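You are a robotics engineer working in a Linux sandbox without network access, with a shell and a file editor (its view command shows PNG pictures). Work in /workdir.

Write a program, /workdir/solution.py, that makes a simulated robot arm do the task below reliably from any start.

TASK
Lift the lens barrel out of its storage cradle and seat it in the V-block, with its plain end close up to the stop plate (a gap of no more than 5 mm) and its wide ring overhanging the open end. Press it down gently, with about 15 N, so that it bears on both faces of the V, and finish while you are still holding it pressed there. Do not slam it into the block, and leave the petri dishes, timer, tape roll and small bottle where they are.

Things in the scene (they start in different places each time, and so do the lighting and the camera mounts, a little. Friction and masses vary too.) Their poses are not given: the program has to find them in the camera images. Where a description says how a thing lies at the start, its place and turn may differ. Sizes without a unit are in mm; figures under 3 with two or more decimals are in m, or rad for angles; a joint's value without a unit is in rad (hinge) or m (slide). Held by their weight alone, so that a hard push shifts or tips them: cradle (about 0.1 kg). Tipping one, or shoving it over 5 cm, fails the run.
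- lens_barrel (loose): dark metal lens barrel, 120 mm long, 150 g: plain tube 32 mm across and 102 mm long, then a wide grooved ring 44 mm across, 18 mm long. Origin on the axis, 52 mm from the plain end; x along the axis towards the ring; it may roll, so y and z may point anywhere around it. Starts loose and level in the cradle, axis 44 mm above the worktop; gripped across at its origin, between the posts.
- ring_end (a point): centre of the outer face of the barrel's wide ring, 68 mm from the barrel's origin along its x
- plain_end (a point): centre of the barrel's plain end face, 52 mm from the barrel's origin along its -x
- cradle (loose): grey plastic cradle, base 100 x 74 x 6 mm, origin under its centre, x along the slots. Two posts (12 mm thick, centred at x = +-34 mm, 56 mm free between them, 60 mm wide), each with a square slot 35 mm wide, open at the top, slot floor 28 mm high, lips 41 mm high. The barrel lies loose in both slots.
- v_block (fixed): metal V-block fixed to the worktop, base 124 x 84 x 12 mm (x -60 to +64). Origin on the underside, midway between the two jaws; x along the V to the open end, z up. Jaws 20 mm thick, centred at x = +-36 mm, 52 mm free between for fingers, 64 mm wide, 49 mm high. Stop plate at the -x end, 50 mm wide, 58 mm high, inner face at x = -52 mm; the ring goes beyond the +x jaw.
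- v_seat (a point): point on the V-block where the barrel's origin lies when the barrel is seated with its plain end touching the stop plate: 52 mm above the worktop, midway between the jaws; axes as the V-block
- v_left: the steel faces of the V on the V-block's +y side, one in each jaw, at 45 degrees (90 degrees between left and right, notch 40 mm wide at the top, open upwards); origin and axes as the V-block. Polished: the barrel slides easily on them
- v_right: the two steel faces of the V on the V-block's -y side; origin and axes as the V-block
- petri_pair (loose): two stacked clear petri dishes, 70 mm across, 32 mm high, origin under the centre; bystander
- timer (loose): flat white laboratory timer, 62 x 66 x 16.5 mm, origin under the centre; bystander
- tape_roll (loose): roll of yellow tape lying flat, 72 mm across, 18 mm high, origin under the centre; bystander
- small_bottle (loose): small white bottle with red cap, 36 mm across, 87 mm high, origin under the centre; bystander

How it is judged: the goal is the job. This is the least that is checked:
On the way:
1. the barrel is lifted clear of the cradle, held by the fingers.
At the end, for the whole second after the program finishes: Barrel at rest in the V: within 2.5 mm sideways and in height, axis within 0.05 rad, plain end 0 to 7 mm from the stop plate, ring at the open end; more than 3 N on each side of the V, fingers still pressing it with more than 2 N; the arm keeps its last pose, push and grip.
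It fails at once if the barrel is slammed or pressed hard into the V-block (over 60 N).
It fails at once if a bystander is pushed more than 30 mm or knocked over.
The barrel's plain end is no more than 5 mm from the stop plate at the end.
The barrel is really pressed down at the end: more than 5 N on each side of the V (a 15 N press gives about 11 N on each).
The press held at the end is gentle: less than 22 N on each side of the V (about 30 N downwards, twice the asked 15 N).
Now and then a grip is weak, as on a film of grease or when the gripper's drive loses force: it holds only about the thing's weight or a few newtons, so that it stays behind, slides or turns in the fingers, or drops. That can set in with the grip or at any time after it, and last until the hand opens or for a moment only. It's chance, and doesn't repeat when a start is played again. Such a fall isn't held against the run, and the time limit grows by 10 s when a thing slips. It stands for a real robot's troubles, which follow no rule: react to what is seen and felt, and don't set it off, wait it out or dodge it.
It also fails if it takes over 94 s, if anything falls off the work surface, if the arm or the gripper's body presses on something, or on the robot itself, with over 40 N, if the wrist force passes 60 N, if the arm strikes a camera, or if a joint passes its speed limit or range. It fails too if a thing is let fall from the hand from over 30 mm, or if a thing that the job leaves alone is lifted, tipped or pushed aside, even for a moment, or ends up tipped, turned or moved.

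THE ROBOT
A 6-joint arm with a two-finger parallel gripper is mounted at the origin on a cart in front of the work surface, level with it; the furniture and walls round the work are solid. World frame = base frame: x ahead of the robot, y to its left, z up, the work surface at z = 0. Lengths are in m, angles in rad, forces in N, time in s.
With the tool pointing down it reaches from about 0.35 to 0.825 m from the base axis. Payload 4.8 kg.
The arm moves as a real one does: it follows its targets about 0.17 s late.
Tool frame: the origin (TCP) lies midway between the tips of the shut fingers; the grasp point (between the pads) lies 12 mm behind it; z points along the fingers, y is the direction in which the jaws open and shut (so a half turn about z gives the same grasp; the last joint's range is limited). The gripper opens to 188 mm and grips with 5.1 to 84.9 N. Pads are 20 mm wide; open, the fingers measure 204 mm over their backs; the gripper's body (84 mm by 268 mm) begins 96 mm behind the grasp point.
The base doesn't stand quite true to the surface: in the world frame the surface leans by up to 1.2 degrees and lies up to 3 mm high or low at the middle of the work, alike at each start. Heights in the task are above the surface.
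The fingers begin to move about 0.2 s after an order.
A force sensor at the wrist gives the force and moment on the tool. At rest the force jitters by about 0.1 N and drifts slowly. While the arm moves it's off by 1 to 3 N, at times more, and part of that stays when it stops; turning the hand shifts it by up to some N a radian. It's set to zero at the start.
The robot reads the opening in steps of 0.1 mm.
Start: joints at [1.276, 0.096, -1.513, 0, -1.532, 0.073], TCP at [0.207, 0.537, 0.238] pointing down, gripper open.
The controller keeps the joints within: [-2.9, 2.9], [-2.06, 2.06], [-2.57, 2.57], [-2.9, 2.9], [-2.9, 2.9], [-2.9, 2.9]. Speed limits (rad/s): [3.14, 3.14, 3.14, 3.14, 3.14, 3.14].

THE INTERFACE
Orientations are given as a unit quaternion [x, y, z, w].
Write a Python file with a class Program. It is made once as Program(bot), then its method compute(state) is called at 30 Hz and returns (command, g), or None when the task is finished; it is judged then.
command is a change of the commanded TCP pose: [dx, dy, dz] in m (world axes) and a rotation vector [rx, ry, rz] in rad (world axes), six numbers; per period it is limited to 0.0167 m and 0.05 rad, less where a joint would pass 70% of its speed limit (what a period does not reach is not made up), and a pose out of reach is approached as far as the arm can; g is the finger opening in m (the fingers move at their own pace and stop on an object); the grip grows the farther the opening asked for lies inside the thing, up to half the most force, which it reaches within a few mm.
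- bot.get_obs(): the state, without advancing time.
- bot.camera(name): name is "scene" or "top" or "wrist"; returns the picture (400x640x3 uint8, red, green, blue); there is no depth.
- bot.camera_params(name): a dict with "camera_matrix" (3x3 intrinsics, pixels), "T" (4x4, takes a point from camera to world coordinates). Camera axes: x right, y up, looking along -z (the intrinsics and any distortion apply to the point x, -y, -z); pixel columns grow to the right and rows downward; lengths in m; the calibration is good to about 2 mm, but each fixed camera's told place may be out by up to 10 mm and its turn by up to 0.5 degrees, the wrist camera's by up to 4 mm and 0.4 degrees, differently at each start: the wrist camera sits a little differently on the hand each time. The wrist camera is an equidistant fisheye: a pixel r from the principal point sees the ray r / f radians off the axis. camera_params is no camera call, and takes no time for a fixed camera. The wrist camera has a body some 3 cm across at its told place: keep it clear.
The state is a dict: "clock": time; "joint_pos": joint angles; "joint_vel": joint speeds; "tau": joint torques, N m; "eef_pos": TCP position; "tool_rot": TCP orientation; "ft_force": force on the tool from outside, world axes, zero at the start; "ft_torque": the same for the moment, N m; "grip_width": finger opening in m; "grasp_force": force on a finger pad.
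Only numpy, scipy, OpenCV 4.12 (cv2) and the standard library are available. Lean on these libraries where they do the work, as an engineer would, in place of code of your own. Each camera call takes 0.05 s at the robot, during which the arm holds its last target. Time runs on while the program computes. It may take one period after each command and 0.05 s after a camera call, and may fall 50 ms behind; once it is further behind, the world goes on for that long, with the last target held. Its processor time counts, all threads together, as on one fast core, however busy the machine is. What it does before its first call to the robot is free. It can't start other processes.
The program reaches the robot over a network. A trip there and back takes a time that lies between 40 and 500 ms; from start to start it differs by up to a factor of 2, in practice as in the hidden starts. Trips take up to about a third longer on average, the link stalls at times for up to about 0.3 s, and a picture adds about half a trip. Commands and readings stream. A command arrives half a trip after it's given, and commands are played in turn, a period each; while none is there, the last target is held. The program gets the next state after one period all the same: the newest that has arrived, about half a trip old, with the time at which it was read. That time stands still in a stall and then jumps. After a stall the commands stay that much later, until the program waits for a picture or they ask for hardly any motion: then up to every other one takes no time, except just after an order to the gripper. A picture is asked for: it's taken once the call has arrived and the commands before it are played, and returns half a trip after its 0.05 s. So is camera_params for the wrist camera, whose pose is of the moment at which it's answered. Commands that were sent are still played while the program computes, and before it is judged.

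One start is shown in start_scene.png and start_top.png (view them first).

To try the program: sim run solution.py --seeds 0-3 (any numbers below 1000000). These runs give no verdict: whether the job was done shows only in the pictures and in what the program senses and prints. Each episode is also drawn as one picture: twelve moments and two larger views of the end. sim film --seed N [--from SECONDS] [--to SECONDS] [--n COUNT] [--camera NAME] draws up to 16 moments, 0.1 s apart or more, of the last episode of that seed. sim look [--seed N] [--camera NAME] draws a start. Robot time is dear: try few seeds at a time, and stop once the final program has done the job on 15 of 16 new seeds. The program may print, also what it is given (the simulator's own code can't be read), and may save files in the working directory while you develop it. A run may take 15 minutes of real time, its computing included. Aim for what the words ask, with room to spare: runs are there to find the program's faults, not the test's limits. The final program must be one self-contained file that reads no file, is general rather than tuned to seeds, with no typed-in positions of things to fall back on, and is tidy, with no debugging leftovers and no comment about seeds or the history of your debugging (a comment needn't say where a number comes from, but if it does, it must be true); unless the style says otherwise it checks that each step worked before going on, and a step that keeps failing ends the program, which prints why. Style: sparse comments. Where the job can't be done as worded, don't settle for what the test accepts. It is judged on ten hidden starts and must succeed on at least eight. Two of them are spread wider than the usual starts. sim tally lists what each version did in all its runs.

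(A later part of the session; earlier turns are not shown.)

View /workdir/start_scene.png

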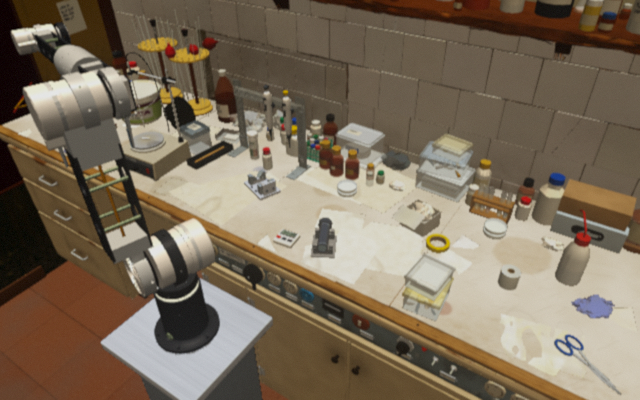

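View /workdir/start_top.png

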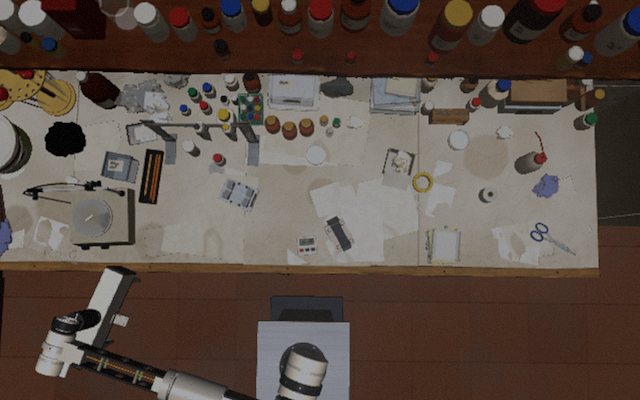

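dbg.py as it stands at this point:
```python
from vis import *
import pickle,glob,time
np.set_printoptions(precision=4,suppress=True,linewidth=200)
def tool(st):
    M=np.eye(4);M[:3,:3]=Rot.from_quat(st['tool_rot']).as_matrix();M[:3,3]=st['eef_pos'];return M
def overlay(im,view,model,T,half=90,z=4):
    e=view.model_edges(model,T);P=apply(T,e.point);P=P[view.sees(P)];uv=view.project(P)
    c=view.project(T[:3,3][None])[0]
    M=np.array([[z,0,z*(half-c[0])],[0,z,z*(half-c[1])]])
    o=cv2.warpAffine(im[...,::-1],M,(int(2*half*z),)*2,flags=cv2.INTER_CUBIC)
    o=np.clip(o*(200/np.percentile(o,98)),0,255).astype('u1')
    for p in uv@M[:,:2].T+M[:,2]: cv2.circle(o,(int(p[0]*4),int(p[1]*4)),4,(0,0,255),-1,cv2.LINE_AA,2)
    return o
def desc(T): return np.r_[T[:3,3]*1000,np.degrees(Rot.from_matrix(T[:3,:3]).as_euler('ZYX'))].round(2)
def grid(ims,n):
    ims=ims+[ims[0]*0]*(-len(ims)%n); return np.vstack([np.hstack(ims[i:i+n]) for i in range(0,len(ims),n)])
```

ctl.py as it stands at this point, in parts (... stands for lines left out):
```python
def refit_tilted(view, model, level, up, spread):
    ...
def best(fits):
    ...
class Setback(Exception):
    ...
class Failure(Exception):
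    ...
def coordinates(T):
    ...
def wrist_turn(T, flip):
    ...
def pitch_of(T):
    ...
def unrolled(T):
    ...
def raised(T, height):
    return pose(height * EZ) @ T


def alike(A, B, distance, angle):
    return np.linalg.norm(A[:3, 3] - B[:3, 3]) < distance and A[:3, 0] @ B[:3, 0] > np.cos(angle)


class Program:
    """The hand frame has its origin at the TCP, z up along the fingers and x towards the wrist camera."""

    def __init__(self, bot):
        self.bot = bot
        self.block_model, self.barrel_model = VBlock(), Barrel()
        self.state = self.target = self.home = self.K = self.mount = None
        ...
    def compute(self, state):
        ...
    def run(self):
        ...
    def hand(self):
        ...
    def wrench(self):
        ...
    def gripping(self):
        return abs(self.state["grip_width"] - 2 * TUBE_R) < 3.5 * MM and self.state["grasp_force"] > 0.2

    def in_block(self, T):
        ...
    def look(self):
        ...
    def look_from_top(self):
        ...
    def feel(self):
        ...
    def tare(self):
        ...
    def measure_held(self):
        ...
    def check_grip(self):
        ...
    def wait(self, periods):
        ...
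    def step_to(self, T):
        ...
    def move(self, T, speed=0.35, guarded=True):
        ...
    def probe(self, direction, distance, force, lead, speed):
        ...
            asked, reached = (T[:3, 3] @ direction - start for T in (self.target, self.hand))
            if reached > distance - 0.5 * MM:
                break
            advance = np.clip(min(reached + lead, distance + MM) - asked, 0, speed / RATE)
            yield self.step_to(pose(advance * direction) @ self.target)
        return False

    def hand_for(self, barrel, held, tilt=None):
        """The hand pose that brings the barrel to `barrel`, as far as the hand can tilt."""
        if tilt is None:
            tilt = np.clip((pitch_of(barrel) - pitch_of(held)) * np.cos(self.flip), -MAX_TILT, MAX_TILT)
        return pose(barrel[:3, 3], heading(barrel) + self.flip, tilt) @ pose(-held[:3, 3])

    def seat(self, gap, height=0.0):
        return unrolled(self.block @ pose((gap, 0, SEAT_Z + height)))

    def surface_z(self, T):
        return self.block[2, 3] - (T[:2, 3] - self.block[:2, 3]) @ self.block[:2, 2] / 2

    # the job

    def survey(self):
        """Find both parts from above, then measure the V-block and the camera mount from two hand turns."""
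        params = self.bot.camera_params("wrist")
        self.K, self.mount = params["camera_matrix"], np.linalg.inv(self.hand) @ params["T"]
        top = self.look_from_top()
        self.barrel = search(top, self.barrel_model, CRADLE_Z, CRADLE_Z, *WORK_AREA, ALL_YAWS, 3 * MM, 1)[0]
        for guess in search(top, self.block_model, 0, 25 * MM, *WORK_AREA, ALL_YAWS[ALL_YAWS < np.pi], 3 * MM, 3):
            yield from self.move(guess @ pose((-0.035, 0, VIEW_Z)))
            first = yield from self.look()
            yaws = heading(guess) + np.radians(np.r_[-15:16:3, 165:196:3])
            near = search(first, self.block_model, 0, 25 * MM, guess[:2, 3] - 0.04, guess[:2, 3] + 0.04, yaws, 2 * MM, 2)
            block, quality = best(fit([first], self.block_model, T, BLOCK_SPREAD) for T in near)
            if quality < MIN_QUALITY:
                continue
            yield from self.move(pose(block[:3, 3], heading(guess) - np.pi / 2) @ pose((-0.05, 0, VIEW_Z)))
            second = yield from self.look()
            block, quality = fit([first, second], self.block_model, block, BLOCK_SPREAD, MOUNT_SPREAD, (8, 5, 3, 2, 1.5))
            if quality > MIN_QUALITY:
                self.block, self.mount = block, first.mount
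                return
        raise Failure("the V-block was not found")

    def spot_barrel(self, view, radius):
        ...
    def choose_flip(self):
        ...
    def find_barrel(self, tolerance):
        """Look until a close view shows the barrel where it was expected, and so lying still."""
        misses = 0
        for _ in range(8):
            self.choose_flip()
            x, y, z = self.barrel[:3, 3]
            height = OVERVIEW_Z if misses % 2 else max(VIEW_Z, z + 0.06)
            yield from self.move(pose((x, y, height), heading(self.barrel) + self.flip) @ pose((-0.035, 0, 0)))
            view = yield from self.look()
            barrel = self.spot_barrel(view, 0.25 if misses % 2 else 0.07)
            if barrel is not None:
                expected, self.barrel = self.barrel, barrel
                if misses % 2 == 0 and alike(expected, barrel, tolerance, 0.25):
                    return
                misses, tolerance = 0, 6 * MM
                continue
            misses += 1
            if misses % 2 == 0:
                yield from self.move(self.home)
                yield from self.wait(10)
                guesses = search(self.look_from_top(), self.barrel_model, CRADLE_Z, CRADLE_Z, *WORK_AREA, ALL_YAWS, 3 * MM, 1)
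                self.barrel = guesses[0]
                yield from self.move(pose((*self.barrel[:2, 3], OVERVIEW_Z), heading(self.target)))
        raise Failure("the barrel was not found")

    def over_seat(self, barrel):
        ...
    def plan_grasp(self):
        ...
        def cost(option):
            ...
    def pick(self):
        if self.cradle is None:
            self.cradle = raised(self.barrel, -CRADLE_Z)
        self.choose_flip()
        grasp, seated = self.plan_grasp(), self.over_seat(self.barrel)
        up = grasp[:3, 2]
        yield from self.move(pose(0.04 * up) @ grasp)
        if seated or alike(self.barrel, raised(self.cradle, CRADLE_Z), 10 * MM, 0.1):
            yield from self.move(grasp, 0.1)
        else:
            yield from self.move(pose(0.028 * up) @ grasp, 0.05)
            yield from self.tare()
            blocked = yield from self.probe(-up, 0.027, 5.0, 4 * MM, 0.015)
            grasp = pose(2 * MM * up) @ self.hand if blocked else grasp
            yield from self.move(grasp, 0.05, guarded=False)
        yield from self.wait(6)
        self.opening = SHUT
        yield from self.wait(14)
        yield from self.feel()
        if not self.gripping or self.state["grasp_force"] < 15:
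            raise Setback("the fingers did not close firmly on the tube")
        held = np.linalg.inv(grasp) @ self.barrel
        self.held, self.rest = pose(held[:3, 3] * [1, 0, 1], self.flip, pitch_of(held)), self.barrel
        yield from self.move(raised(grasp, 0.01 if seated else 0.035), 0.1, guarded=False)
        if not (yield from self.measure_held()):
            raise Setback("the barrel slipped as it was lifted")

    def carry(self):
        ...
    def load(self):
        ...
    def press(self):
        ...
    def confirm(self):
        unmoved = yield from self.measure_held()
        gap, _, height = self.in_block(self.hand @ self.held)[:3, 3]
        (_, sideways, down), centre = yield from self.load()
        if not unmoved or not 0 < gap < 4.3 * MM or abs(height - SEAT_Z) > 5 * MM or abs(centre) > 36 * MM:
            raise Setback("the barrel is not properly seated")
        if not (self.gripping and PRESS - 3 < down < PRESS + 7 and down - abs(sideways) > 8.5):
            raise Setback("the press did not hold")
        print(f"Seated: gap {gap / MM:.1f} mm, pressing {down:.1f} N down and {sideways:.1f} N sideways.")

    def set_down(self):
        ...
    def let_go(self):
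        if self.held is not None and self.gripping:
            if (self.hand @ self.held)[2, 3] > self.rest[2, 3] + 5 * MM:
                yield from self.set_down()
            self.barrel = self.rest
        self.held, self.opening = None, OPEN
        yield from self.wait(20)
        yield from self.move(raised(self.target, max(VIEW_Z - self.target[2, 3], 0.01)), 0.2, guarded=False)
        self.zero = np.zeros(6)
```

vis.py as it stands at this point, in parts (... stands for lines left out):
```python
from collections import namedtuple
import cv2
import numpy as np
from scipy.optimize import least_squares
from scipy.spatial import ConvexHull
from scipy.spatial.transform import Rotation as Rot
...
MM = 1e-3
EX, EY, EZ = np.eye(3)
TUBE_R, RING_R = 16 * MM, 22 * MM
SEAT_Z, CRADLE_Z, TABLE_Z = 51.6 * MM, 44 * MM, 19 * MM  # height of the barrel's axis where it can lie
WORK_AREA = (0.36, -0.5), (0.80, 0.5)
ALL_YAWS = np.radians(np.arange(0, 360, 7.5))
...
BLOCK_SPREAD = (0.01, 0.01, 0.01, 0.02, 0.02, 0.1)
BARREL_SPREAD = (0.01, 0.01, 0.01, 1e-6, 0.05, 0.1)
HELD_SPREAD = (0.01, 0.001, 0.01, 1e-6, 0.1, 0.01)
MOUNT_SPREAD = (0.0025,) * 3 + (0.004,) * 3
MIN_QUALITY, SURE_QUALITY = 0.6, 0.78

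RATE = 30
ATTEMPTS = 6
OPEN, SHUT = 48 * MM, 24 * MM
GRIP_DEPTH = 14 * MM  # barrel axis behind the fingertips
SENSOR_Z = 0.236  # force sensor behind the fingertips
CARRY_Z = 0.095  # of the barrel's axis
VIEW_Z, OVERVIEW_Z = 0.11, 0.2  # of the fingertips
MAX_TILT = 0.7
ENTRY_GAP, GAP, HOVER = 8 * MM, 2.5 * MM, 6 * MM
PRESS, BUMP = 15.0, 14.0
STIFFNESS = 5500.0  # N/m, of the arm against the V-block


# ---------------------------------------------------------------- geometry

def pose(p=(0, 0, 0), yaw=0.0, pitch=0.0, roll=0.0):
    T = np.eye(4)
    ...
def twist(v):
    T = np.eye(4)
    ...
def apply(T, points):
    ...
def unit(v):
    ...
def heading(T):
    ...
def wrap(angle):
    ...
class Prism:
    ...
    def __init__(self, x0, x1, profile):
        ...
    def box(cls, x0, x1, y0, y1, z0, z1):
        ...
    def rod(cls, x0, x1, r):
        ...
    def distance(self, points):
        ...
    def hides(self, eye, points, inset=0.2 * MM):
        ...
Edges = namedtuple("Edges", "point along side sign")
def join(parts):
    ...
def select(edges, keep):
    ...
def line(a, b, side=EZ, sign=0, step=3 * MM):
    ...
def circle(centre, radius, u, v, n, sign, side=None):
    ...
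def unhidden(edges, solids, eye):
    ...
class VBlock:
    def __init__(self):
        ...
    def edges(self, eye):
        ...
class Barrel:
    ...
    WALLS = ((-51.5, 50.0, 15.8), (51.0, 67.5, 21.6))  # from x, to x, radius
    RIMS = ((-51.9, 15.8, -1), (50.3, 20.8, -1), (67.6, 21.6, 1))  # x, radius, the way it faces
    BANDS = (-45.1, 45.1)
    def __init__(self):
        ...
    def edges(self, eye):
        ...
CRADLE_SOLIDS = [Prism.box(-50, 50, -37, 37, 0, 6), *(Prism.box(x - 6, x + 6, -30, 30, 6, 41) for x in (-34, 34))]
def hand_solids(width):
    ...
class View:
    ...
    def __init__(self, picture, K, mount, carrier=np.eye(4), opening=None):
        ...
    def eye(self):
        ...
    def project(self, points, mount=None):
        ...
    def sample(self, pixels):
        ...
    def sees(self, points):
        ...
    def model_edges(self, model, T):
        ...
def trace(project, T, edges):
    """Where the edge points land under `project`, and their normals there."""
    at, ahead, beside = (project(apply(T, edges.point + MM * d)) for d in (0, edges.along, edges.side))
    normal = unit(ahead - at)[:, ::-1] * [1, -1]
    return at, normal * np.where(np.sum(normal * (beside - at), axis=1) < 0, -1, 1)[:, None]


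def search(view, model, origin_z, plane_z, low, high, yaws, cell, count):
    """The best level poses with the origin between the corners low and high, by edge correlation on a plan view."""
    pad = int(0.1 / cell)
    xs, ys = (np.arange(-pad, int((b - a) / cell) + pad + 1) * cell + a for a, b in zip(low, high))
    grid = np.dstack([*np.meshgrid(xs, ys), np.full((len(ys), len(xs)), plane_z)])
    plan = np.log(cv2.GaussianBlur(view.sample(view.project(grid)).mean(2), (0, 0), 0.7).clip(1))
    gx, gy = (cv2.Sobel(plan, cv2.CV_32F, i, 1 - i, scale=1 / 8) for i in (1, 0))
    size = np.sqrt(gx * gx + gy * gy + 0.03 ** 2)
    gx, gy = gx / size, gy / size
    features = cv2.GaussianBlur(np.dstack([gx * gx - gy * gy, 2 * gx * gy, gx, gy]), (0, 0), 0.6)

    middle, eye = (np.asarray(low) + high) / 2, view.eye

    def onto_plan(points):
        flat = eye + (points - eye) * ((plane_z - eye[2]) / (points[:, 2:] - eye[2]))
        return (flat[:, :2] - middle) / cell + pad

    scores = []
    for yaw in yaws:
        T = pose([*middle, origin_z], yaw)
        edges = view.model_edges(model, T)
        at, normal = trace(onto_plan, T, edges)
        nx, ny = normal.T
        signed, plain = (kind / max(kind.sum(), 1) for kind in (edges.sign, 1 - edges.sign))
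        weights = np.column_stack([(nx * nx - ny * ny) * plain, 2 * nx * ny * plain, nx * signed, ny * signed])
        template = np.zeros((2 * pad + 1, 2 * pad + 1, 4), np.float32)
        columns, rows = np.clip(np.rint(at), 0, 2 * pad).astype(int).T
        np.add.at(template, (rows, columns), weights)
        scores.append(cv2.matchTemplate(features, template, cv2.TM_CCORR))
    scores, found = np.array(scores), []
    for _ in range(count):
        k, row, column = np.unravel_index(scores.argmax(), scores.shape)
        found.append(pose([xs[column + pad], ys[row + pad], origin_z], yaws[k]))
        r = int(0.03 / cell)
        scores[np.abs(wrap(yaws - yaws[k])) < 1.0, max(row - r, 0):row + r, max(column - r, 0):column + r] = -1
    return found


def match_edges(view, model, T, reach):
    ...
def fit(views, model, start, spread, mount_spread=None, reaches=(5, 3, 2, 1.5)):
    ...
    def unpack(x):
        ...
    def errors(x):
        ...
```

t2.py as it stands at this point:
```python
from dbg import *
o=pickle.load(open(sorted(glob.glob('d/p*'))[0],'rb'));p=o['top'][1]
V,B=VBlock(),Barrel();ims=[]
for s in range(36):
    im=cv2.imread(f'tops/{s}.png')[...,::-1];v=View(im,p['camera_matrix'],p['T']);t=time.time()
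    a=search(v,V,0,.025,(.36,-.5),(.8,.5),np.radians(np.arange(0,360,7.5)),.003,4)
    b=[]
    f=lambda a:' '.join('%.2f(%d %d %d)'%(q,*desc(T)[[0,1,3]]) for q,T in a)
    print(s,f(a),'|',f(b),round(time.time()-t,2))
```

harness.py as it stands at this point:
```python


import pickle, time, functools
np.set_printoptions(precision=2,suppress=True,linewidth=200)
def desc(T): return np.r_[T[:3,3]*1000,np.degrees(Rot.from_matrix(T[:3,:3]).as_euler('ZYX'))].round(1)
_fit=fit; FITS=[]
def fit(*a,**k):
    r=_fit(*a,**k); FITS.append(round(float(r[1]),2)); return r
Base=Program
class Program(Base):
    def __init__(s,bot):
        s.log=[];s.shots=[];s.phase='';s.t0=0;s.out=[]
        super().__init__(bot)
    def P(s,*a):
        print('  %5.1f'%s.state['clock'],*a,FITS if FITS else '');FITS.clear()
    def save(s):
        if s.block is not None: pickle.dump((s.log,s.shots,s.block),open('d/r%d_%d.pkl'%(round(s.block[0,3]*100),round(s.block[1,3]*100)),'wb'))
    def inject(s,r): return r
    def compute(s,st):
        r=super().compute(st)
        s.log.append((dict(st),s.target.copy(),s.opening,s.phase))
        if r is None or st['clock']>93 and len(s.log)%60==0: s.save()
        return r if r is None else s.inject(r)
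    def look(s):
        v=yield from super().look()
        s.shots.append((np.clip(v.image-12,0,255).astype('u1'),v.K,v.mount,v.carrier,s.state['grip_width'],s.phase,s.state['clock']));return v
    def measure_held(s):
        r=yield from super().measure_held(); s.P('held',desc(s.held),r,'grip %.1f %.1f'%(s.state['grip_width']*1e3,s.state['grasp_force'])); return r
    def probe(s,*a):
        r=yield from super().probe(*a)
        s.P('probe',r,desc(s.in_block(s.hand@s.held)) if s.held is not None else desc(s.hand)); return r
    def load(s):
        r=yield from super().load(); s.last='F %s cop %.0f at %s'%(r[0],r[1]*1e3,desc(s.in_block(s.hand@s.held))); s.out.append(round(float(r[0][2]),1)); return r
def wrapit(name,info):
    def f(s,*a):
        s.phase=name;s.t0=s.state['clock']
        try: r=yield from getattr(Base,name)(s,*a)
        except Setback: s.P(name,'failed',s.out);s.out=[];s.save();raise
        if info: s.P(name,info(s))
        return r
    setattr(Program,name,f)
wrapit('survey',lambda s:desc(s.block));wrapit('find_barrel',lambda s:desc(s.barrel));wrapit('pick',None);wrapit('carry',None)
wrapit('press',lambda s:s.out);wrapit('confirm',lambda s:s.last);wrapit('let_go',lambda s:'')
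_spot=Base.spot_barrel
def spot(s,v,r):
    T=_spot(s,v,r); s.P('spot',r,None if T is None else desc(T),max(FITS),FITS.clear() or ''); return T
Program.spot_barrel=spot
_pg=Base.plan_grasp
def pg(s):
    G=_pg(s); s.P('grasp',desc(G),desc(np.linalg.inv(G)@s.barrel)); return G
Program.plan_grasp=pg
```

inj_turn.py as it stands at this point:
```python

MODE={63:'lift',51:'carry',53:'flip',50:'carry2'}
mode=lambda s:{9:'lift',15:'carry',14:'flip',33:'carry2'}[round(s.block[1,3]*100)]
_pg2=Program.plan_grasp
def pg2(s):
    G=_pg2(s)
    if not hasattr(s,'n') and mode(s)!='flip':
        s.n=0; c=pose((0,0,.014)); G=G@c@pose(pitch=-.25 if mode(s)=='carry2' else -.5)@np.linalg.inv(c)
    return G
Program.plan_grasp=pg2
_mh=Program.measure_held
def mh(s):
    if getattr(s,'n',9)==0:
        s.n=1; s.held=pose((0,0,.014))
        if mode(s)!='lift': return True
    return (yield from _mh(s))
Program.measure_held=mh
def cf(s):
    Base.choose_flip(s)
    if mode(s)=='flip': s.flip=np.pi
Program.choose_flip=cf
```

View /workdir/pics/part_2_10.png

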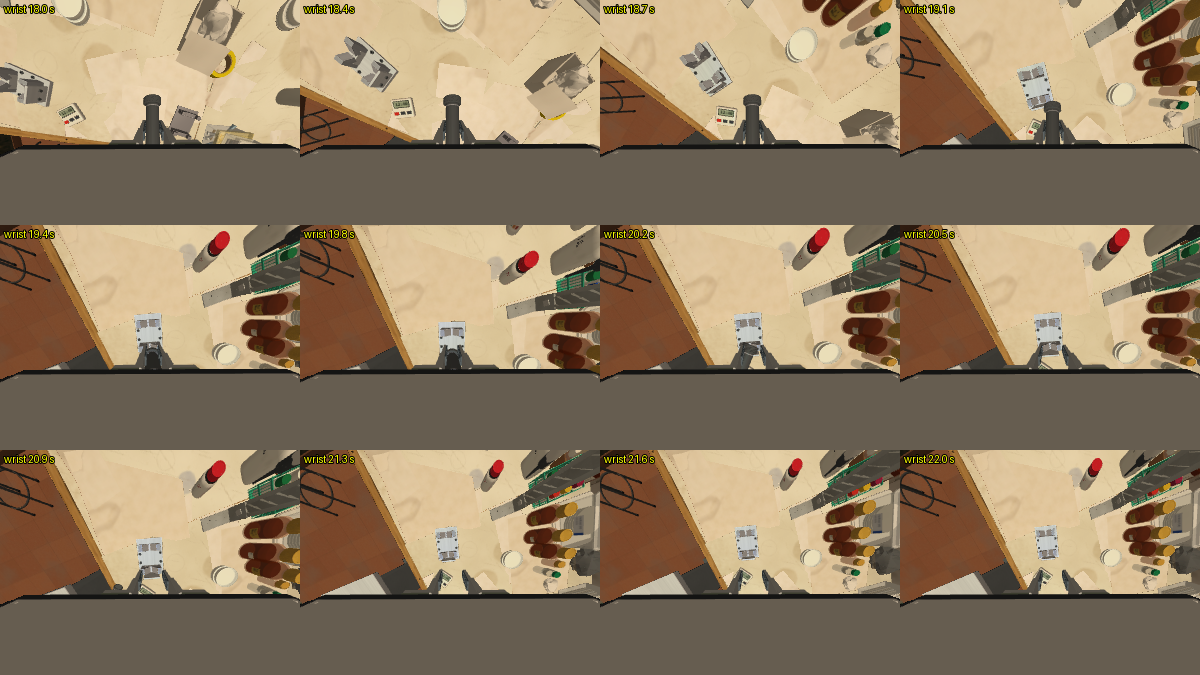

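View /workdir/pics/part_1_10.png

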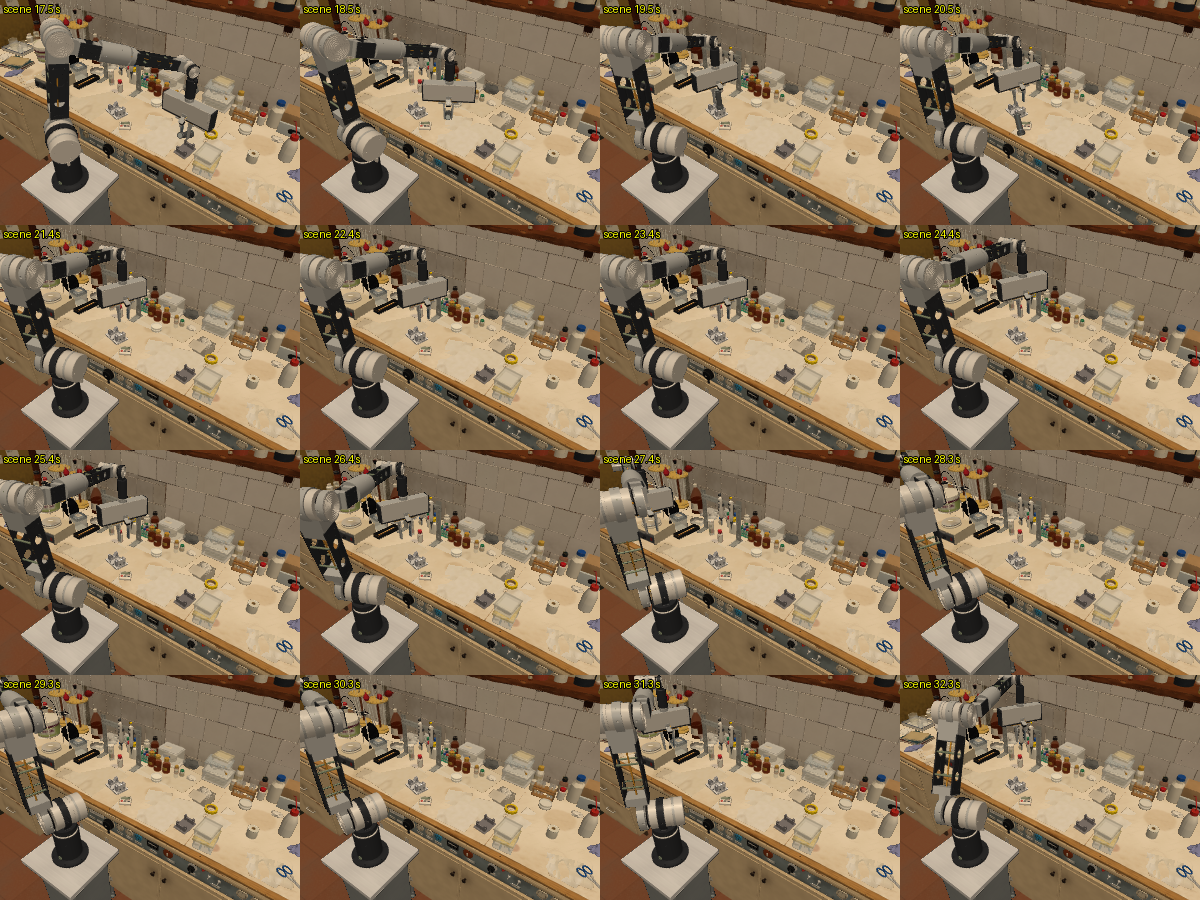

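```bash
cd /workdir; python3 - <<'E'
from dbg import *
l,s,B=pickle.load(open('d/r51_15.pkl','rb'))
for x in l:
    if 18.9<x[0]['clock']<20.2: print(round(x[0]['clock'],2),round(x[0]['grip_width']*1e3,1),round(x[0]['grasp_force'],1),x[0]['ft_force'].round(1),end=' | ')
l,s=pickle.load(open('d/q0.pkl','rb'))
mount=np.linalg.inv(tool(s[0][2]))@s[0][1]['T']
o=pickle.load(open(sorted(glob.glob('d/p*'))[0],'rb'))
vs=[View(s[i][0],s[i][1]['camera_matrix'],mount,tool(s[i][2]),.07) for i in (1,2)]+[View(o[c][0],o[c][1]['camera_matrix'],o[c][1]['T']) for c in ('top','scene')]
# elevation views: each picture projected on the vertical plane x=X
rows=[]
for X in (.78,.81,.84):
    Y,Z=np.meshgrid(np.arange(.6,.1,-.0012),np.arange(.42,-.02,-.0012));P=np.dstack([Y*0+X,Y,Z])
    r=[]
    for v in (vs[0],vs[1],vs[3]):
        im=np.clip(v.sample(v.project(P))[...,::-1]*1.2,0,255).astype('u1')
        for z in np.arange(0,.41,.1): cv2.line(im,(0,int((.42-z)/.0012)),(500,int((.42-z)/.0012)),(0,0,255))
        for y in np.arange(.2,.6,.1): cv2.line(im,(int((.6-y)/.0012),0),(int((.6-y)/.0012),500),(0,0,255))
        r.append(im)
    rows.append(np.hstack(r))
cv2.imwrite('m.png',np.vstack(rows))
E
```

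View /workdir/m.png

```text
18.92 31.3 42.4 [-1.  -0.2 -1.7] | 18.95 31.3 42.4 [ 1.2 -7.4  2.2] | 18.98 31.3 42.4 [-10.2 -19.3  12.8] | 19.02 31.3 42.4 [ -8.8 -34.5  21.7] | 19.04 31.3 42.4 [ -8.3 -33.2  23.5] | 19.07 31.4 42.5 [ -0.1 -31.   25.5] | 19.11 31.4 42.5 [ -0.8 -29.2  26.8] | 19.14 31.4 42.5 [ -0.9 -24.2  28.3] | 19.18 31.3 42.4 [ -1.1 -20.3  28.1] | 19.2 31.2 42.4 [  0.2 -18.2  25.4] | 19.21 31.2 42.5 [  0.9 -18.   26.1] | 19.24 31.0 42.5 [  3.  -12.4  23.3] | 19.27 30.7 42.4 [ 2.4 -4.7 18.4] | 19.31 30.1 42.2 [ 0.7 -2.5 14.1] |
```

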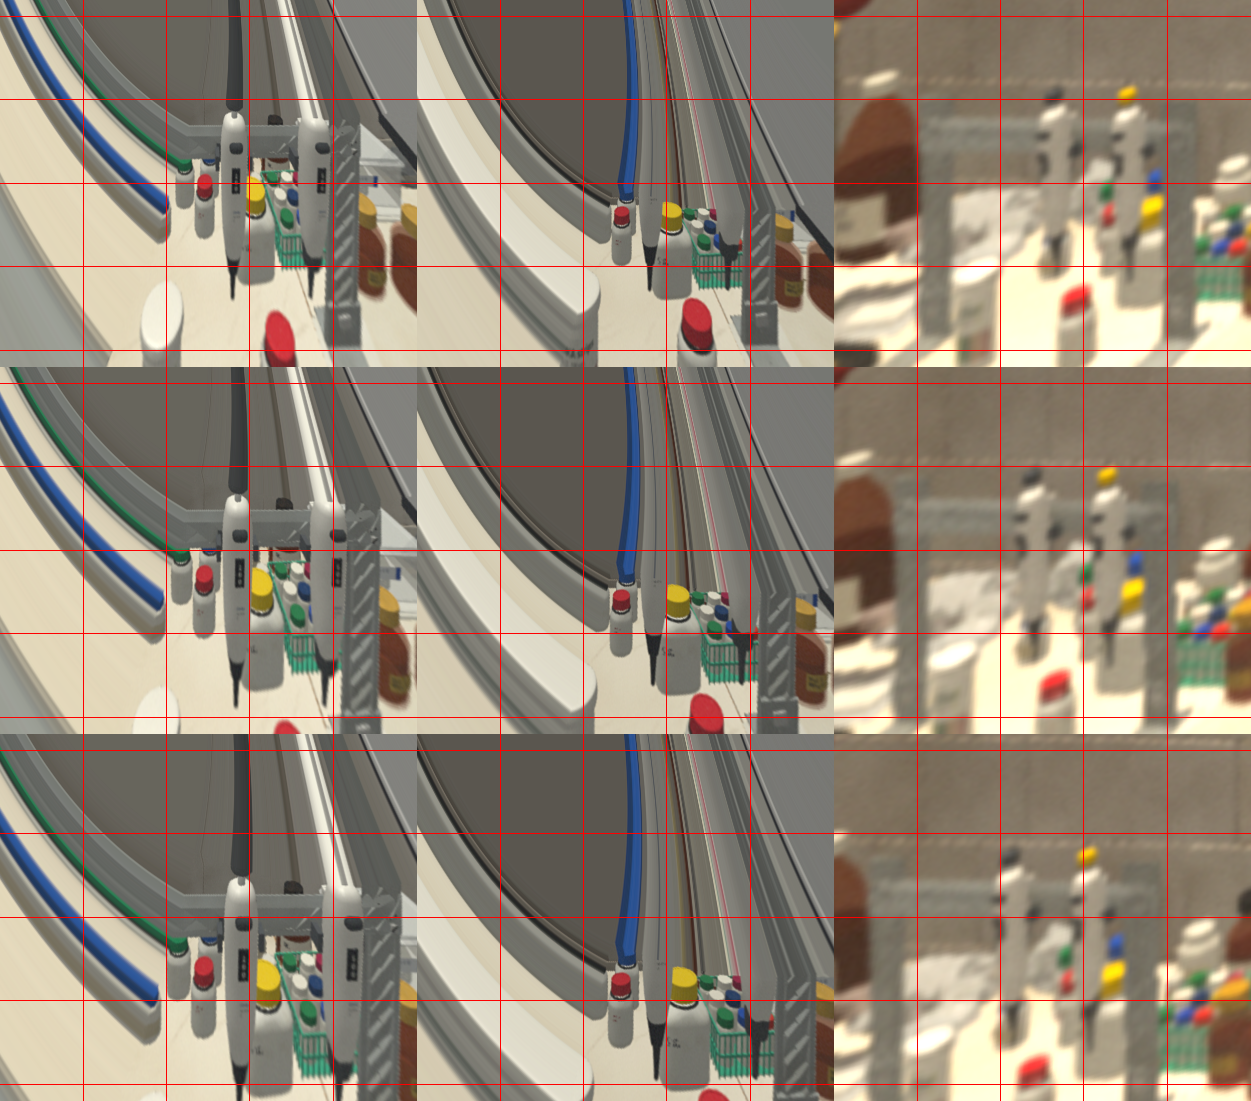

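```bash
cd /workdir; python3 - <<'E'
s=open('ctl.py').read()
s=s.replace('''        return abs(self.state["grip_width"] - 2 * TUBE_R) < 3.5 * MM and self.state["grasp_force"] > 0.2
''','''        return self.state["grip_width"] > SHUT + 2 * MM

    @property
    def firm(self):
        return abs(self.state["grip_width"] - 2 * TUBE_R) < 2 * MM and self.state["grasp_force"] > 15
''')
s=s.replace('if not self.gripping or self.state["grasp_force"] < 15:','if not self.firm:').replace("if not (self.gripping and PRESS","if not (self.firm and PRESS")
s=s.replace('''                yield from self.move(self.home)
                yield from self.wait(10)
                guesses = search(self.look_from_top(), self.barrel_model, CRADLE_Z, CRADLE_Z, *WORK_AREA, ALL_YAWS, 3 * MM, 1)
                self.barrel = guesses[0]
                yield from self.move(pose((*self.barrel[:2, 3], OVERVIEW_Z), heading(self.target)))
''','''                yield from self.move(self.home)
                yield from self.wait(10)
                self.barrel = self.barrel_from_top(self.look_from_top())
''')
s=s.replace('''        self.barrel = search(top, self.barrel_model, CRADLE_Z, CRADLE_Z, *WORK_AREA, ALL_YAWS, 3 * MM, 1)[0]
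        for guess in search(top, self.block_model, 0, 25 * MM, *WORK_AREA, ALL_YAWS[ALL_YAWS < np.pi], 3 * MM, 3):
''','''        self.barrel = self.barrel_from_top(top)
        for guess in search(top, self.block_model, 0, 25 * MM, *WORK_AREA, ALL_YAWS[ALL_YAWS < np.pi], 3 * MM, 3):
''')
s=s.replace('''    def survey(self):''','''    def barrel_from_top(self, top):
        found = search(top, self.barrel_model, CRADLE_Z, CRADLE_Z, *WORK_AREA, ALL_YAWS, 3 * MM, 1, least=0.52)
        if not found:
            raise Failure("the barrel is nowhere on the work area")
        return found[0]

    def survey(self):''')
open('ctl.py','w').write(s)
s=open('vis.py').read()
s=s.replace("cell, count):","cell, count, least=-1.0):").replace("        found.append(pose([xs","        if scores[k, row, column] < least:\n            break\n        found.append(pose([xs")
s=s.replace("CARRY_Z = 0.095  # of the barrel's axis","CARRY_Z = 0.135  # of the barrel's axis: clears the stop plate even if the barrel swings down")
open('vis.py','w').write(s)
E
sh mk; cat > t8.py <<'E'
from dbg import *
import vis
o=pickle.load(open(sorted(glob.glob('d/p*'))[0],'rb'));p=o['top'][1]
src=open('vis.py').read().replace("found.append(pose([xs","print('%.2f(%d,%d)'%(scores[k,row,column],xs[column+pad]*1e3,ys[row+pad]*1e3),end=' ');found.append(pose([xs");ns={};exec(src,ns)
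for s in range(0,36):
    im=cv2.imread(f'tops/{s}.png')[...,::-1];v=View(im,p['camera_matrix'],p['T'])
    ns['search'](v,Barrel(),.044,.044,*WORK_AREA,ALL_YAWS,.003,4);print()
E
python3 t8.py | column -c 200; sim run dev.py --seeds 28 | cut -c1-200;  sim run dev.py --seeds 13 | cut -c1-200
```

```text
seed 28: stopped at 20.73 s: the arm or the gripper's body pressed on something with over 40 N (gripper body/arm wrist3 on pipette_rack_c0) (20.73 s, 1.56 s of it while the program computed)
  peaks (forces smoothed over 0.04 s; joint_speed as a share of its limit): {'wrist_N': 41.46, 'joint_speed': 0.44}
  printed:
        8.1 survey [660.2 255.4   5.   69.   -0.6  -1. ] [0.86, 0.71, 0.85]
       12.2 spot 0.07 [ 436.1 -321.    42.6   12.6   -0.9    0. ] 0.95  
       12.2 find_barrel [ 436.1 -321.    42.6   12.6   -0.9    0. ] 
       12.2 grasp [ 436.3 -320.9   28.6   12.6   -0.9    0. ] [ 0.  0. 14.  0.  0. -0.] 
       16.6 held [-0.3  0.  13.1  0.  -0.5  0. ] True grip 31.3 42.4 [0.96]
seed 28 drawn, picture: /workdir/pics/film_29_28.png
1 run
seed 13: ran (35.39 s, 1.47 s of it while the program computed)
  peaks (forces smoothed over 0.04 s; joint_speed as a share of its limit): {'wrist_N': 13.48, 'joint_speed': 0.44}
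  printed:
        8.2 survey [615.1 203.4   8.4  79.6   0.1  -1.4] [0.86, 0.72, 0.87]
       10.9 spot 0.07 [ 492.5 -164.3   47.4  -44.1   -0.6    0. ] 0.95  
       10.9 find_barrel [ 492.5 -164.3   47.4  -44.1   -0.6    0. ] 
       10.9 grasp [ 492.6 -164.4   33.4  -44.1   -0.6    0. ] [-0.  0. 14.  0.  0. -0.] 
       15.1 held [-0.9 -0.  13.4  0.  -0.4  0. ] True grip 31.3 42.4 [0.9]
       19.3 held [-0.9 -0.  13.2  0.  -0.5  0. ] True grip 31.3 42.4 [0.96]
       25.5 probe True [ 2.2 -0.4 50.  -0.1 -0.   1.3] 
       32.0 press [8.4, 9.8, 13.1, 13.1, 13.0, 15.5] 
       33.0 held [-0.9 -0.  12.9  0.  -1.8  0. ] True grip 31.3 42.4 [0.93]
    Seated: gap 2.2 mm, pressing 15.4 N down and 0.7 N sideways.
       33.7 confirm F [ 0.35  0.71 15.38] cop 12 at [ 2.2 -0.3 49.5 -0.1 -1.3  1.3] 
seed 13 drawn, picture: /workdir/pics/film_30_13.png
1 run
bash: column: command not found
Exception ignored on flushing sys.stdout:
BrokenPipeError: [Errno 32] Broken pipe
```

```bash
cd /workdir; python3 t8.py | paste - - ; sim film --seed 28 --from 18.5 --to 20.7 --n 6 --camera top
```

View /workdir/pics/film_29_28.png

```text
0.67(609,-173) 0.56(627,-169) 0.44(744,472) 0.44(756,181) 	0.66(603,-179) 0.60(621,-173) 0.43(780,213) 0.42(798,367) 
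0.67(636,-146) 0.59(651,-148) 0.42(765,199) 0.40(741,484) 	0.65(531,-97) 0.58(546,-94) 0.45(747,478) 0.44(762,339) 
0.66(464,-206) 0.59(483,-200) 0.45(788,235) 0.43(738,210) 	0.70(474,-284) 0.60(486,-293) 0.43(798,216) 0.40(735,484) 
0.66(579,-179) 0.60(597,-176) 0.41(564,-182) 0.41(768,196) 	0.69(579,-217) 0.60(594,-217) 0.45(723,394) 0.44(732,406) 
0.71(528,-302) 0.59(542,-308) 0.47(798,228) 0.43(729,496) 	0.70(486,-209) 0.59(504,-203) 0.46(792,336) 0.42(768,175) 
0.66(492,-302) 0.59(507,-302) 0.39(747,222) 0.39(765,219) 	0.65(573,-185) 0.55(585,-191) 0.50(794,210) 0.42(548,-191) 
0.68(534,-143) 0.60(552,-137) 0.42(768,196) 0.39(759,481) 	0.71(525,-157) 0.58(534,-166) 0.41(756,481) 0.41(782,349) 
0.70(495,-154) 0.56(513,-154) 0.51(794,225) 0.45(696,361) 	0.68(455,-179) 0.59(474,-169) 0.40(768,328) 0.39(744,481) 
0.70(639,-166) 0.59(651,-154) 0.43(714,355) 0.41(726,367) 	0.66(458,-185) 0.59(477,-182) 0.40(774,199) 0.39(792,499) 
0.65(507,-232) 0.57(525,-232) 0.44(774,259) 0.43(798,499) 	0.67(588,-173) 0.60(606,-169) 0.42(798,222) 0.40(732,487) 
0.60(558,-188) 0.57(570,-176) 0.47(765,219) 0.45(747,216) 	0.71(540,-169) 0.60(552,-182) 0.46(798,222) 0.41(729,490) 
0.68(554,-77) 0.60(570,-68) 0.47(798,207) 0.43(762,472) 	0.67(489,-226) 0.58(504,-236) 0.45(768,499) 0.43(468,-239) 
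0.70(477,-278) 0.59(486,-287) 0.42(726,358) 0.42(738,367) 	0.64(546,-331) 0.58(561,-337) 0.42(762,207) 0.39(774,204) 
0.69(531,-74) 0.60(548,-77) 0.42(714,361) 0.41(798,219) 	0.66(564,-320) 0.61(579,-323) 0.44(782,204) 0.41(759,493) 
0.68(455,-290) 0.60(474,-287) 0.43(798,238) 0.40(762,222) 	0.67(489,-143) 0.59(507,-146) 0.47(794,213) 0.43(759,478) 
0.70(522,-211) 0.61(534,-223) 0.43(776,184) 0.41(522,-188) 	0.75(588,-188) 0.60(606,-188) 0.45(782,361) 0.40(768,202) 
0.69(507,-119) 0.60(522,-106) 0.42(750,358) 0.41(729,496) 	0.61(528,-182) 0.55(546,-176) 0.48(788,207) 0.43(776,499) 
0.66(498,-203) 0.60(516,-197) 0.41(776,493) 0.40(776,204) 	0.67(570,-257) 0.60(588,-254) 0.40(750,490) 0.40(554,-257) 
picture: /workdir/pics/part_3_28.png
```

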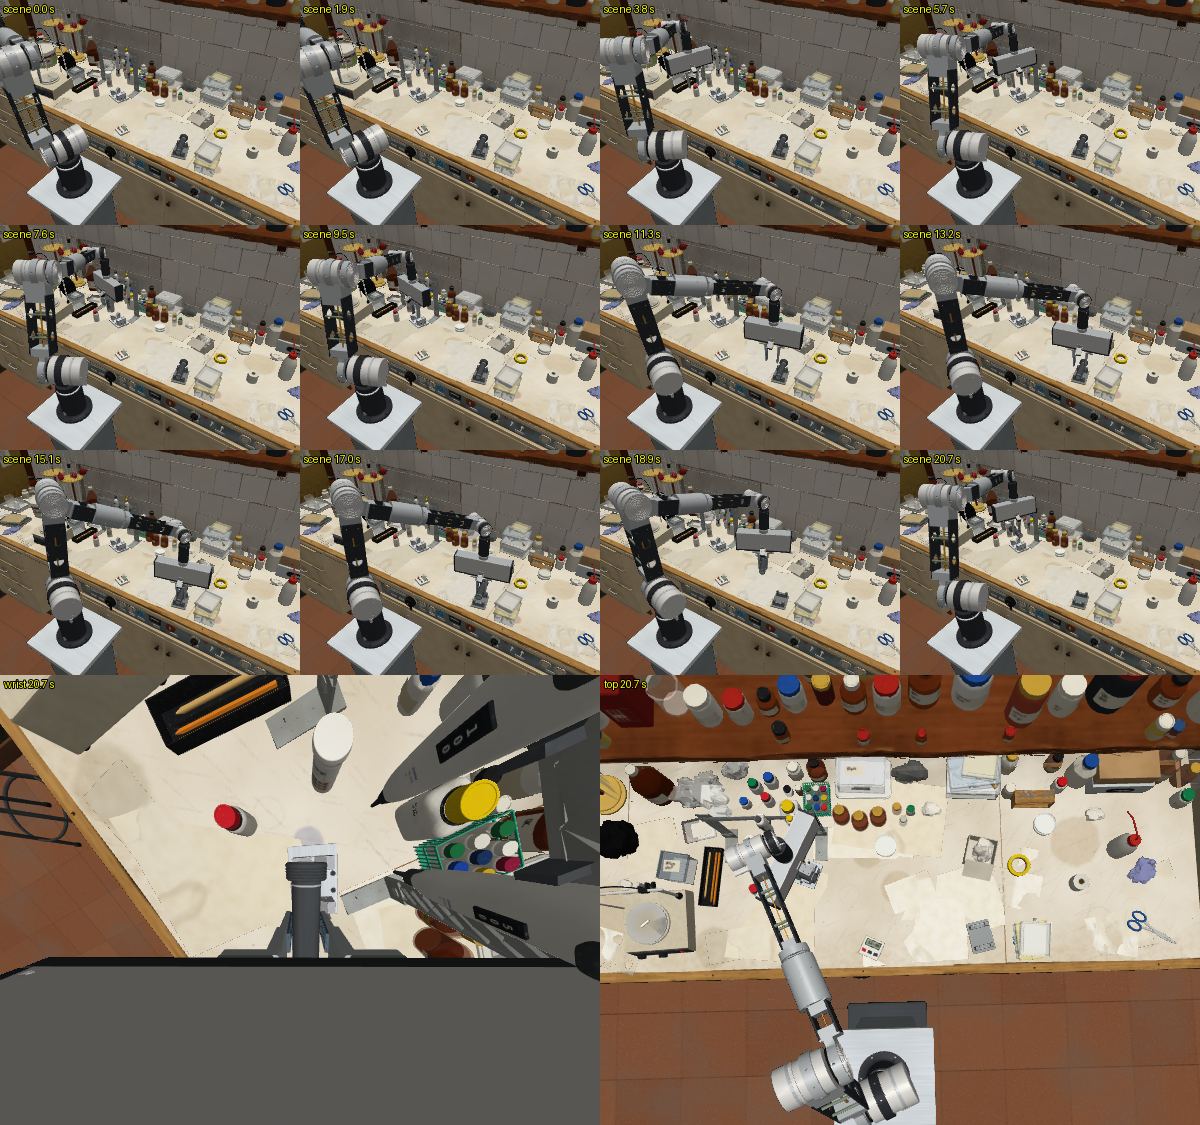

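```bash
cd /workdir; python3 - <<'E'
s=open('ctl.py').read()
def between(s,a,b,new):
    i=s.index(a);j=s.index(b,i) if b else len(s);return s[:i]+new+s[j:]
s=s.replace('''class Program:''','''def overreach(hand):
    """How far the gripper's body and camera reach into the corner where the pipette rack stands."""
    x, y, _ = apply(hand, BODY_POINTS).T
    return np.max(x - RACK_X, where=y > RACK_Y, initial=0.0)


def viewpoint(position, yaw, behind=0.035):
    T = pose(position, yaw) @ pose(-behind * EX)
    return pose(-overreach(T) * EX) @ T


class Program:''')
s=between(s,"    def hand_for(self","    def seat(",'''    def hand_for(self, barrel, held, tilt=None):
        """The hand pose that brings the barrel to `barrel`, leaning about the barrel's axis to clear the rack."""
        if tilt is None:
            tilt = np.clip((pitch_of(barrel) - pitch_of(held)) * np.cos(self.flip), -MAX_TILT, MAX_TILT)
        upright = pose(yaw=heading(barrel) + self.flip, pitch=tilt) @ pose(-held[:3, 3])
        leans = [0.0]
        if overreach(pose(barrel[:3, 3]) @ upright):
            low = barrel[2, 3] - self.surface_z(barrel) < 35 * MM
            leans = sorted(np.linspace(-1, 1, 25) * (MAX_LEAN / 4 if low else MAX_LEAN), key=abs)
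        return min((twist(np.r_[barrel[:3, 3], lean * barrel[:3, 0]]) @ upright for lean in leans), key=overreach)

''')
s=between(s,"    def barrel_from_top","    def survey",'''    def barrel_from_top(self, top):
        return search(top, self.barrel_model, CRADLE_Z, CRADLE_Z, *WORK_AREA, ALL_YAWS, 3 * MM, 1)[0]

''')
s=s.replace("self.move(guess @ pose((-0.035, 0, VIEW_Z)))","self.move(viewpoint((*guess[:2, 3], VIEW_Z), heading(guess)))")
s=s.replace("self.move(pose(block[:3, 3], heading(guess) - np.pi / 2) @ pose((-0.05, 0, VIEW_Z)))","self.move(viewpoint((*block[:2, 3], VIEW_Z), heading(guess) - np.pi / 2, 0.05))")
s=s.replace("self.move(pose((x, y, height), heading(self.barrel) + self.flip) @ pose((-0.035, 0, 0)))","self.move(viewpoint((x, y, height), heading(self.barrel) + self.flip))")
s=s.replace('''            if misses % 2 == 0:
                yield from self.move(self.home)''','''            if misses == 4:
                break
            if misses == 2:
                yield from self.move(self.home)''')
s=s.replace('''        up = grasp[:3, 2]
''','''        if overreach(grasp) > 40 * MM:
            raise Failure("the barrel lies too near the pipette rack")
        up = grasp[:3, 2]
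''')
s=s.replace('''        yield from self.move(raised(self.target, max(VIEW_Z - self.target[2, 3], 0.01)), 0.2, guarded=False)
''','''        rise = max(VIEW_Z - self.target[2, 3], 0.01)
        yield from self.move(self.target @ pose(rise * EZ), 0.2, guarded=False)
''')
open('ctl.py','w').write(s)
s=open('vis.py').read()
s=s.replace(", least=-1.0):","):").replace("        if scores[k, row, column] < least:\n            break\n","")
s=s.replace("MAX_TILT = 0.7\n","""MAX_TILT, MAX_LEAN = 0.7, 0.6
RACK_X, RACK_Y = 0.745, 0.12  # the bench's tall pipette rack stands beyond both
BODY_POINTS = np.array([(x, y, z) for x in (-42, 42) for y in (-134, 0, 134) for z in (108, 200)] + [(92, 0, 200)]) * MM
""")
open('vis.py','w').write(s)
s=open('harness.py').read()
s=s.replace("if r is None or st['clock']>93 and len(s.log)%60==0","if r is None")
open('harness.py','w').write(s)
E
sh mk; sim run dev.py --seeds 28 | cut -c1-200;  sim run dev.py --seeds 23 | cut -c1-200
```

```text
seed 28: ran (33.84 s, 1.51 s of it while the program computed)
  peaks (forces smoothed over 0.04 s; joint_speed as a share of its limit): {'wrist_N': 13.95, 'joint_speed': 0.43}
  printed:
        8.1 survey [660.4 255.7   4.4  69.   -0.3  -0.4] [0.91, 0.79, 0.86]
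       12.1 spot 0.07 [ 436.7 -321.1   42.9   12.7   -1.     0. ] 0.95  
       12.1 find_barrel [ 436.7 -321.1   42.9   12.7   -1.     0. ] 
       12.1 grasp [ 436.9 -321.    28.9   12.7   -1.     0. ] [ 0. -0. 14.  0.  0.  0.] 
       16.5 held [-0.5  0.  12.7  0.  -0.8  0. ] True grip 31.3 42.4 [0.93]
       21.4 held [-0.6  0.  11.8  0.  -1.   0. ] True grip 31.3 42.4 [0.97]
       27.2 probe True [  2.6  -0.9  51.4  -0.1  -0.1 -28.3] 
       30.3 press [7.1, 10.9, 15.4] 
       31.4 held [-0.5  0.  13.4  0.  -1.6  0. ] True grip 31.3 42.5 [0.96]
    Seated: gap 2.8 mm, pressing 15.4 N down and 0.6 N sideways.
       32.2 confirm F [-2.4   0.59 15.35] cop 11 at [  2.8  -0.8  52.    0.3  -0.5 -28.4] 
seed 28 drawn, picture: /workdir/pics/film_31_28.png
1 run
seed 23: ran (35.45 s, 1.52 s of it while the program computed)
  peaks (forces smoothed over 0.04 s; joint_speed as a share of its limit): {'wrist_N': 17.43, 'joint_speed': 0.44}
  printed:
        8.7 survey [599.8 213.5   7.7  72.8  -0.6   1. ] [0.83, 0.69, 0.82]
       12.2 spot 0.07 [ 473.4 -265.7   47.3  -24.5   -0.4    0. ] 0.98  
       12.2 find_barrel [ 473.4 -265.7   47.3  -24.5   -0.4    0. ] 
       12.2 grasp [ 473.5 -265.7   33.3  -24.5   -0.4    0. ] [ 0.  0. 14. -0.  0.  0.] 
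       16.7 held [-0.1  0.  14.5  0.  -0.5  0. ] True grip 31.3 42.4 [0.89]
       21.1 held [ 0.5 -0.  10.2  0.   2.   0. ] True grip 31.3 42.5 [0.91]
       26.8 probe True [ 2.5  0.2 52.3 -0.1 -0.  -0.9] 
       31.6 press [6.7, 11.2, 15.5, 18.5] 
       32.7 held [-0.1  0.  11.9  0.   1.9  0. ] True grip 31.3 42.5 [0.96]
    Seated: gap 1.4 mm, pressing 18.5 N down and 4.4 N sideways.
       33.7 confirm F [-1.97  4.43 18.49] cop 10 at [ 1.4  0.1 52.1 -0.1 -0.2 -1. ] 
seed 23 drawn, picture: /workdir/pics/film_32_23.png
1 run
```

View /workdir/pics/film_31_28.png

```bash
cd /workdir; sed -i "s/{9:'lift',15:'carry',14:'flip',33:'carry2'}\[round(s.block\[1,3\]\*100)\]/'carry'/" inj_turn.py; cat dev.py inj_turn.py > devi.py; sim run devi.py --seeds 10 | cut -c1-200; sim run devi.py --seeds 28 | cut -c1-200
```

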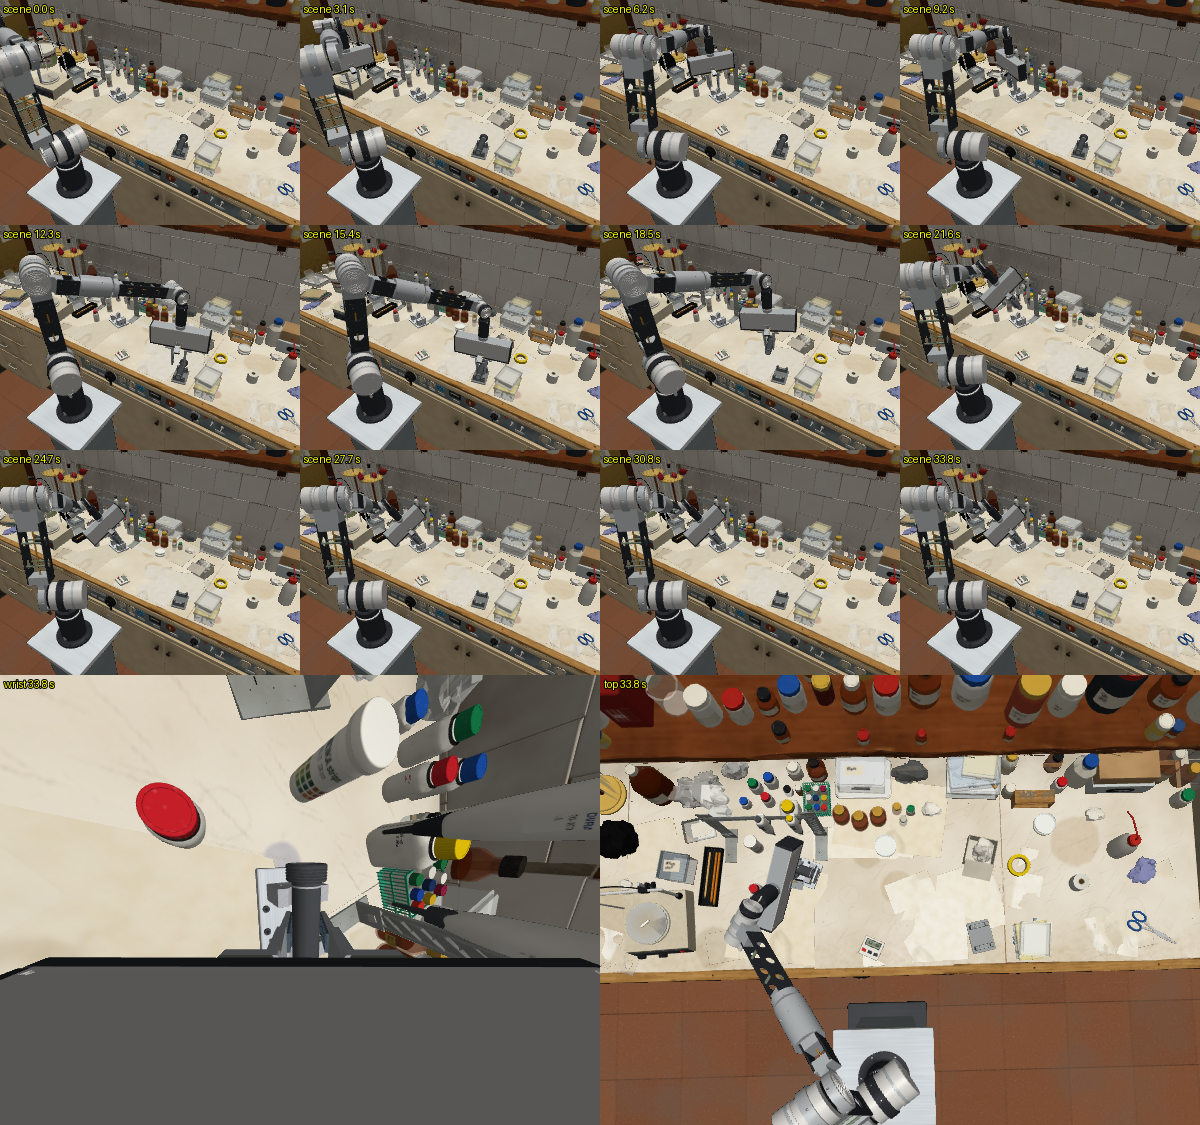

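```text
seed 10: ran (50.54 s, 2.04 s of it while the program computed)
  peaks (forces smoothed over 0.04 s; joint_speed as a share of its limit): {'wrist_N': 13.68, 'joint_speed': 0.44}
  printed:
        8.9 survey [505.9 153.5   1.8  74.5  -0.6  -1.9] [0.87, 0.69, 0.86]
       12.4 spot 0.07 [ 463.8 -337.9   42.3   -8.3   -0.5    0. ] 0.94  
       12.4 find_barrel [ 463.8 -337.9   42.3   -8.3   -0.5    0. ] 
       12.4 grasp [ 463.9 -337.9   28.3   -8.3   -0.5    0. ] [ 0.  0. 14.  0.  0.  0.] 
       20.6 held [ 0.7 -0.  12.   0.  28.1  0. ] False grip 31.3 42.5 [0.3, 0.93, 0.92, 0.92, 0.92]
       20.6 carry failed [] 
    Setback at 20.6 s: the barrel slipped on the way.
       22.6 held [ 0.6 -0.  11.3  0.  28.1  0. ] True grip 31.3 42.5 [0.97]
       28.9 probe False [ 8.  -0.1 48.9 -0.   0.   1.9] 
       30.0 let_go  
       31.9 spot 0.07 [505.8 158.3  52.1  74.5   0.4   0. ] 0.97  
       31.9 find_barrel [505.8 158.3  52.1  74.5   0.4   0. ] 
       31.9 grasp [505.8 158.2  38.1  74.5   0.4   0. ] [ 0.  0. 14.  0.  0.  0.] 
       36.1 held [ 0.5 -0.  14.1  0.  -1.   0. ] True grip 31.3 42.4 [0.97]
       41.9 probe True [ 1.7 -0.8 50.5  0.1 -0.   1.9] 
       46.7 press [9.5, 12.0, 12.0, 14.8] 
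       47.9 held [ 0.6 -0.  14.2  0.  -1.1  0. ] True grip 31.3 42.4 [0.97]
    Seated: gap 1.7 mm, pressing 14.8 N down and -0.0 N sideways.
       48.8 confirm F [ 0.22 -0.05 14.79] cop 6 at [ 1.8 -0.8 50.5  0.1 -0.1  1.9] 
seed 10 drawn, picture: /workdir/pics/film_33_10.png
1 run
seed 28: ran (48.73 s, 2.08 s of it while the program computed)
  peaks (forces smoothed over 0.04 s; joint_speed as a share of its limit): {'wrist_N': 14.35, 'joint_speed': 0.66}
  printed:
        8.1 survey [660.4 255.6   4.5  69.   -0.3  -0.4] [0.91, 0.79, 0.86]
       12.1 spot 0.07 [ 436.6 -321.1   42.8   12.7   -1.     0. ] 0.95  
       12.1 find_barrel [ 436.6 -321.1   42.8   12.7   -1.     0. ] 
       12.1 grasp [ 436.8 -321.    28.8   12.7   -1.     0. ] [ 0.  0. 14. -0.  0. -0.] 
       20.6 held [-1.5  0.  11.1  0.  31.8  0. ] False grip 31.3 42.4 [0.3, 0.97, 0.97, 0.97, 0.97]
       20.6 carry failed [] 
    Setback at 20.6 s: the barrel slipped on the way.
       22.7 held [-1.4  0.  12.1  0.  32.1  0. ] True grip 31.3 42.5 [0.95]
       28.0 probe True [  9.2   0.   53.5  -1.2   3.8 -19.9] 
       29.2 let_go  
       31.0 spot 0.07 [661.5 265.6  57.3  69.2  -0.2   0. ] 1.0  
       31.0 find_barrel [661.5 265.6  57.3  69.2  -0.2   0. ] 
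       31.0 grasp [667.8 263.3  45.   69.2  -0.2 -28.6] [ 0.  -0.  14.  -0.   0.  28.6] 
       35.4 held [ 2.3  0.  13.6  0.  -0.8  0. ] True grip 31.3 42.4 [0.95]
       39.9 probe True [  2.3  -0.5  52.4   0.1   0.  -28.3] 
       45.2 press [8.6, 11.1, 13.0, 14.6, 15.3] 
       46.3 held [ 2.3  0.  13.5  0.  -1.7  0. ] True grip 31.3 42.4 [0.96]
    Seated: gap 2.4 mm, pressing 15.3 N down and 3.7 N sideways.
       47.1 confirm F [-2.16  3.69 15.3 ] cop 1 at [  2.4  -0.7  52.1   0.6  -0.7 -28.5] 
seed 28 drawn, picture: /workdir/pics/film_34_28.png
1 run
```

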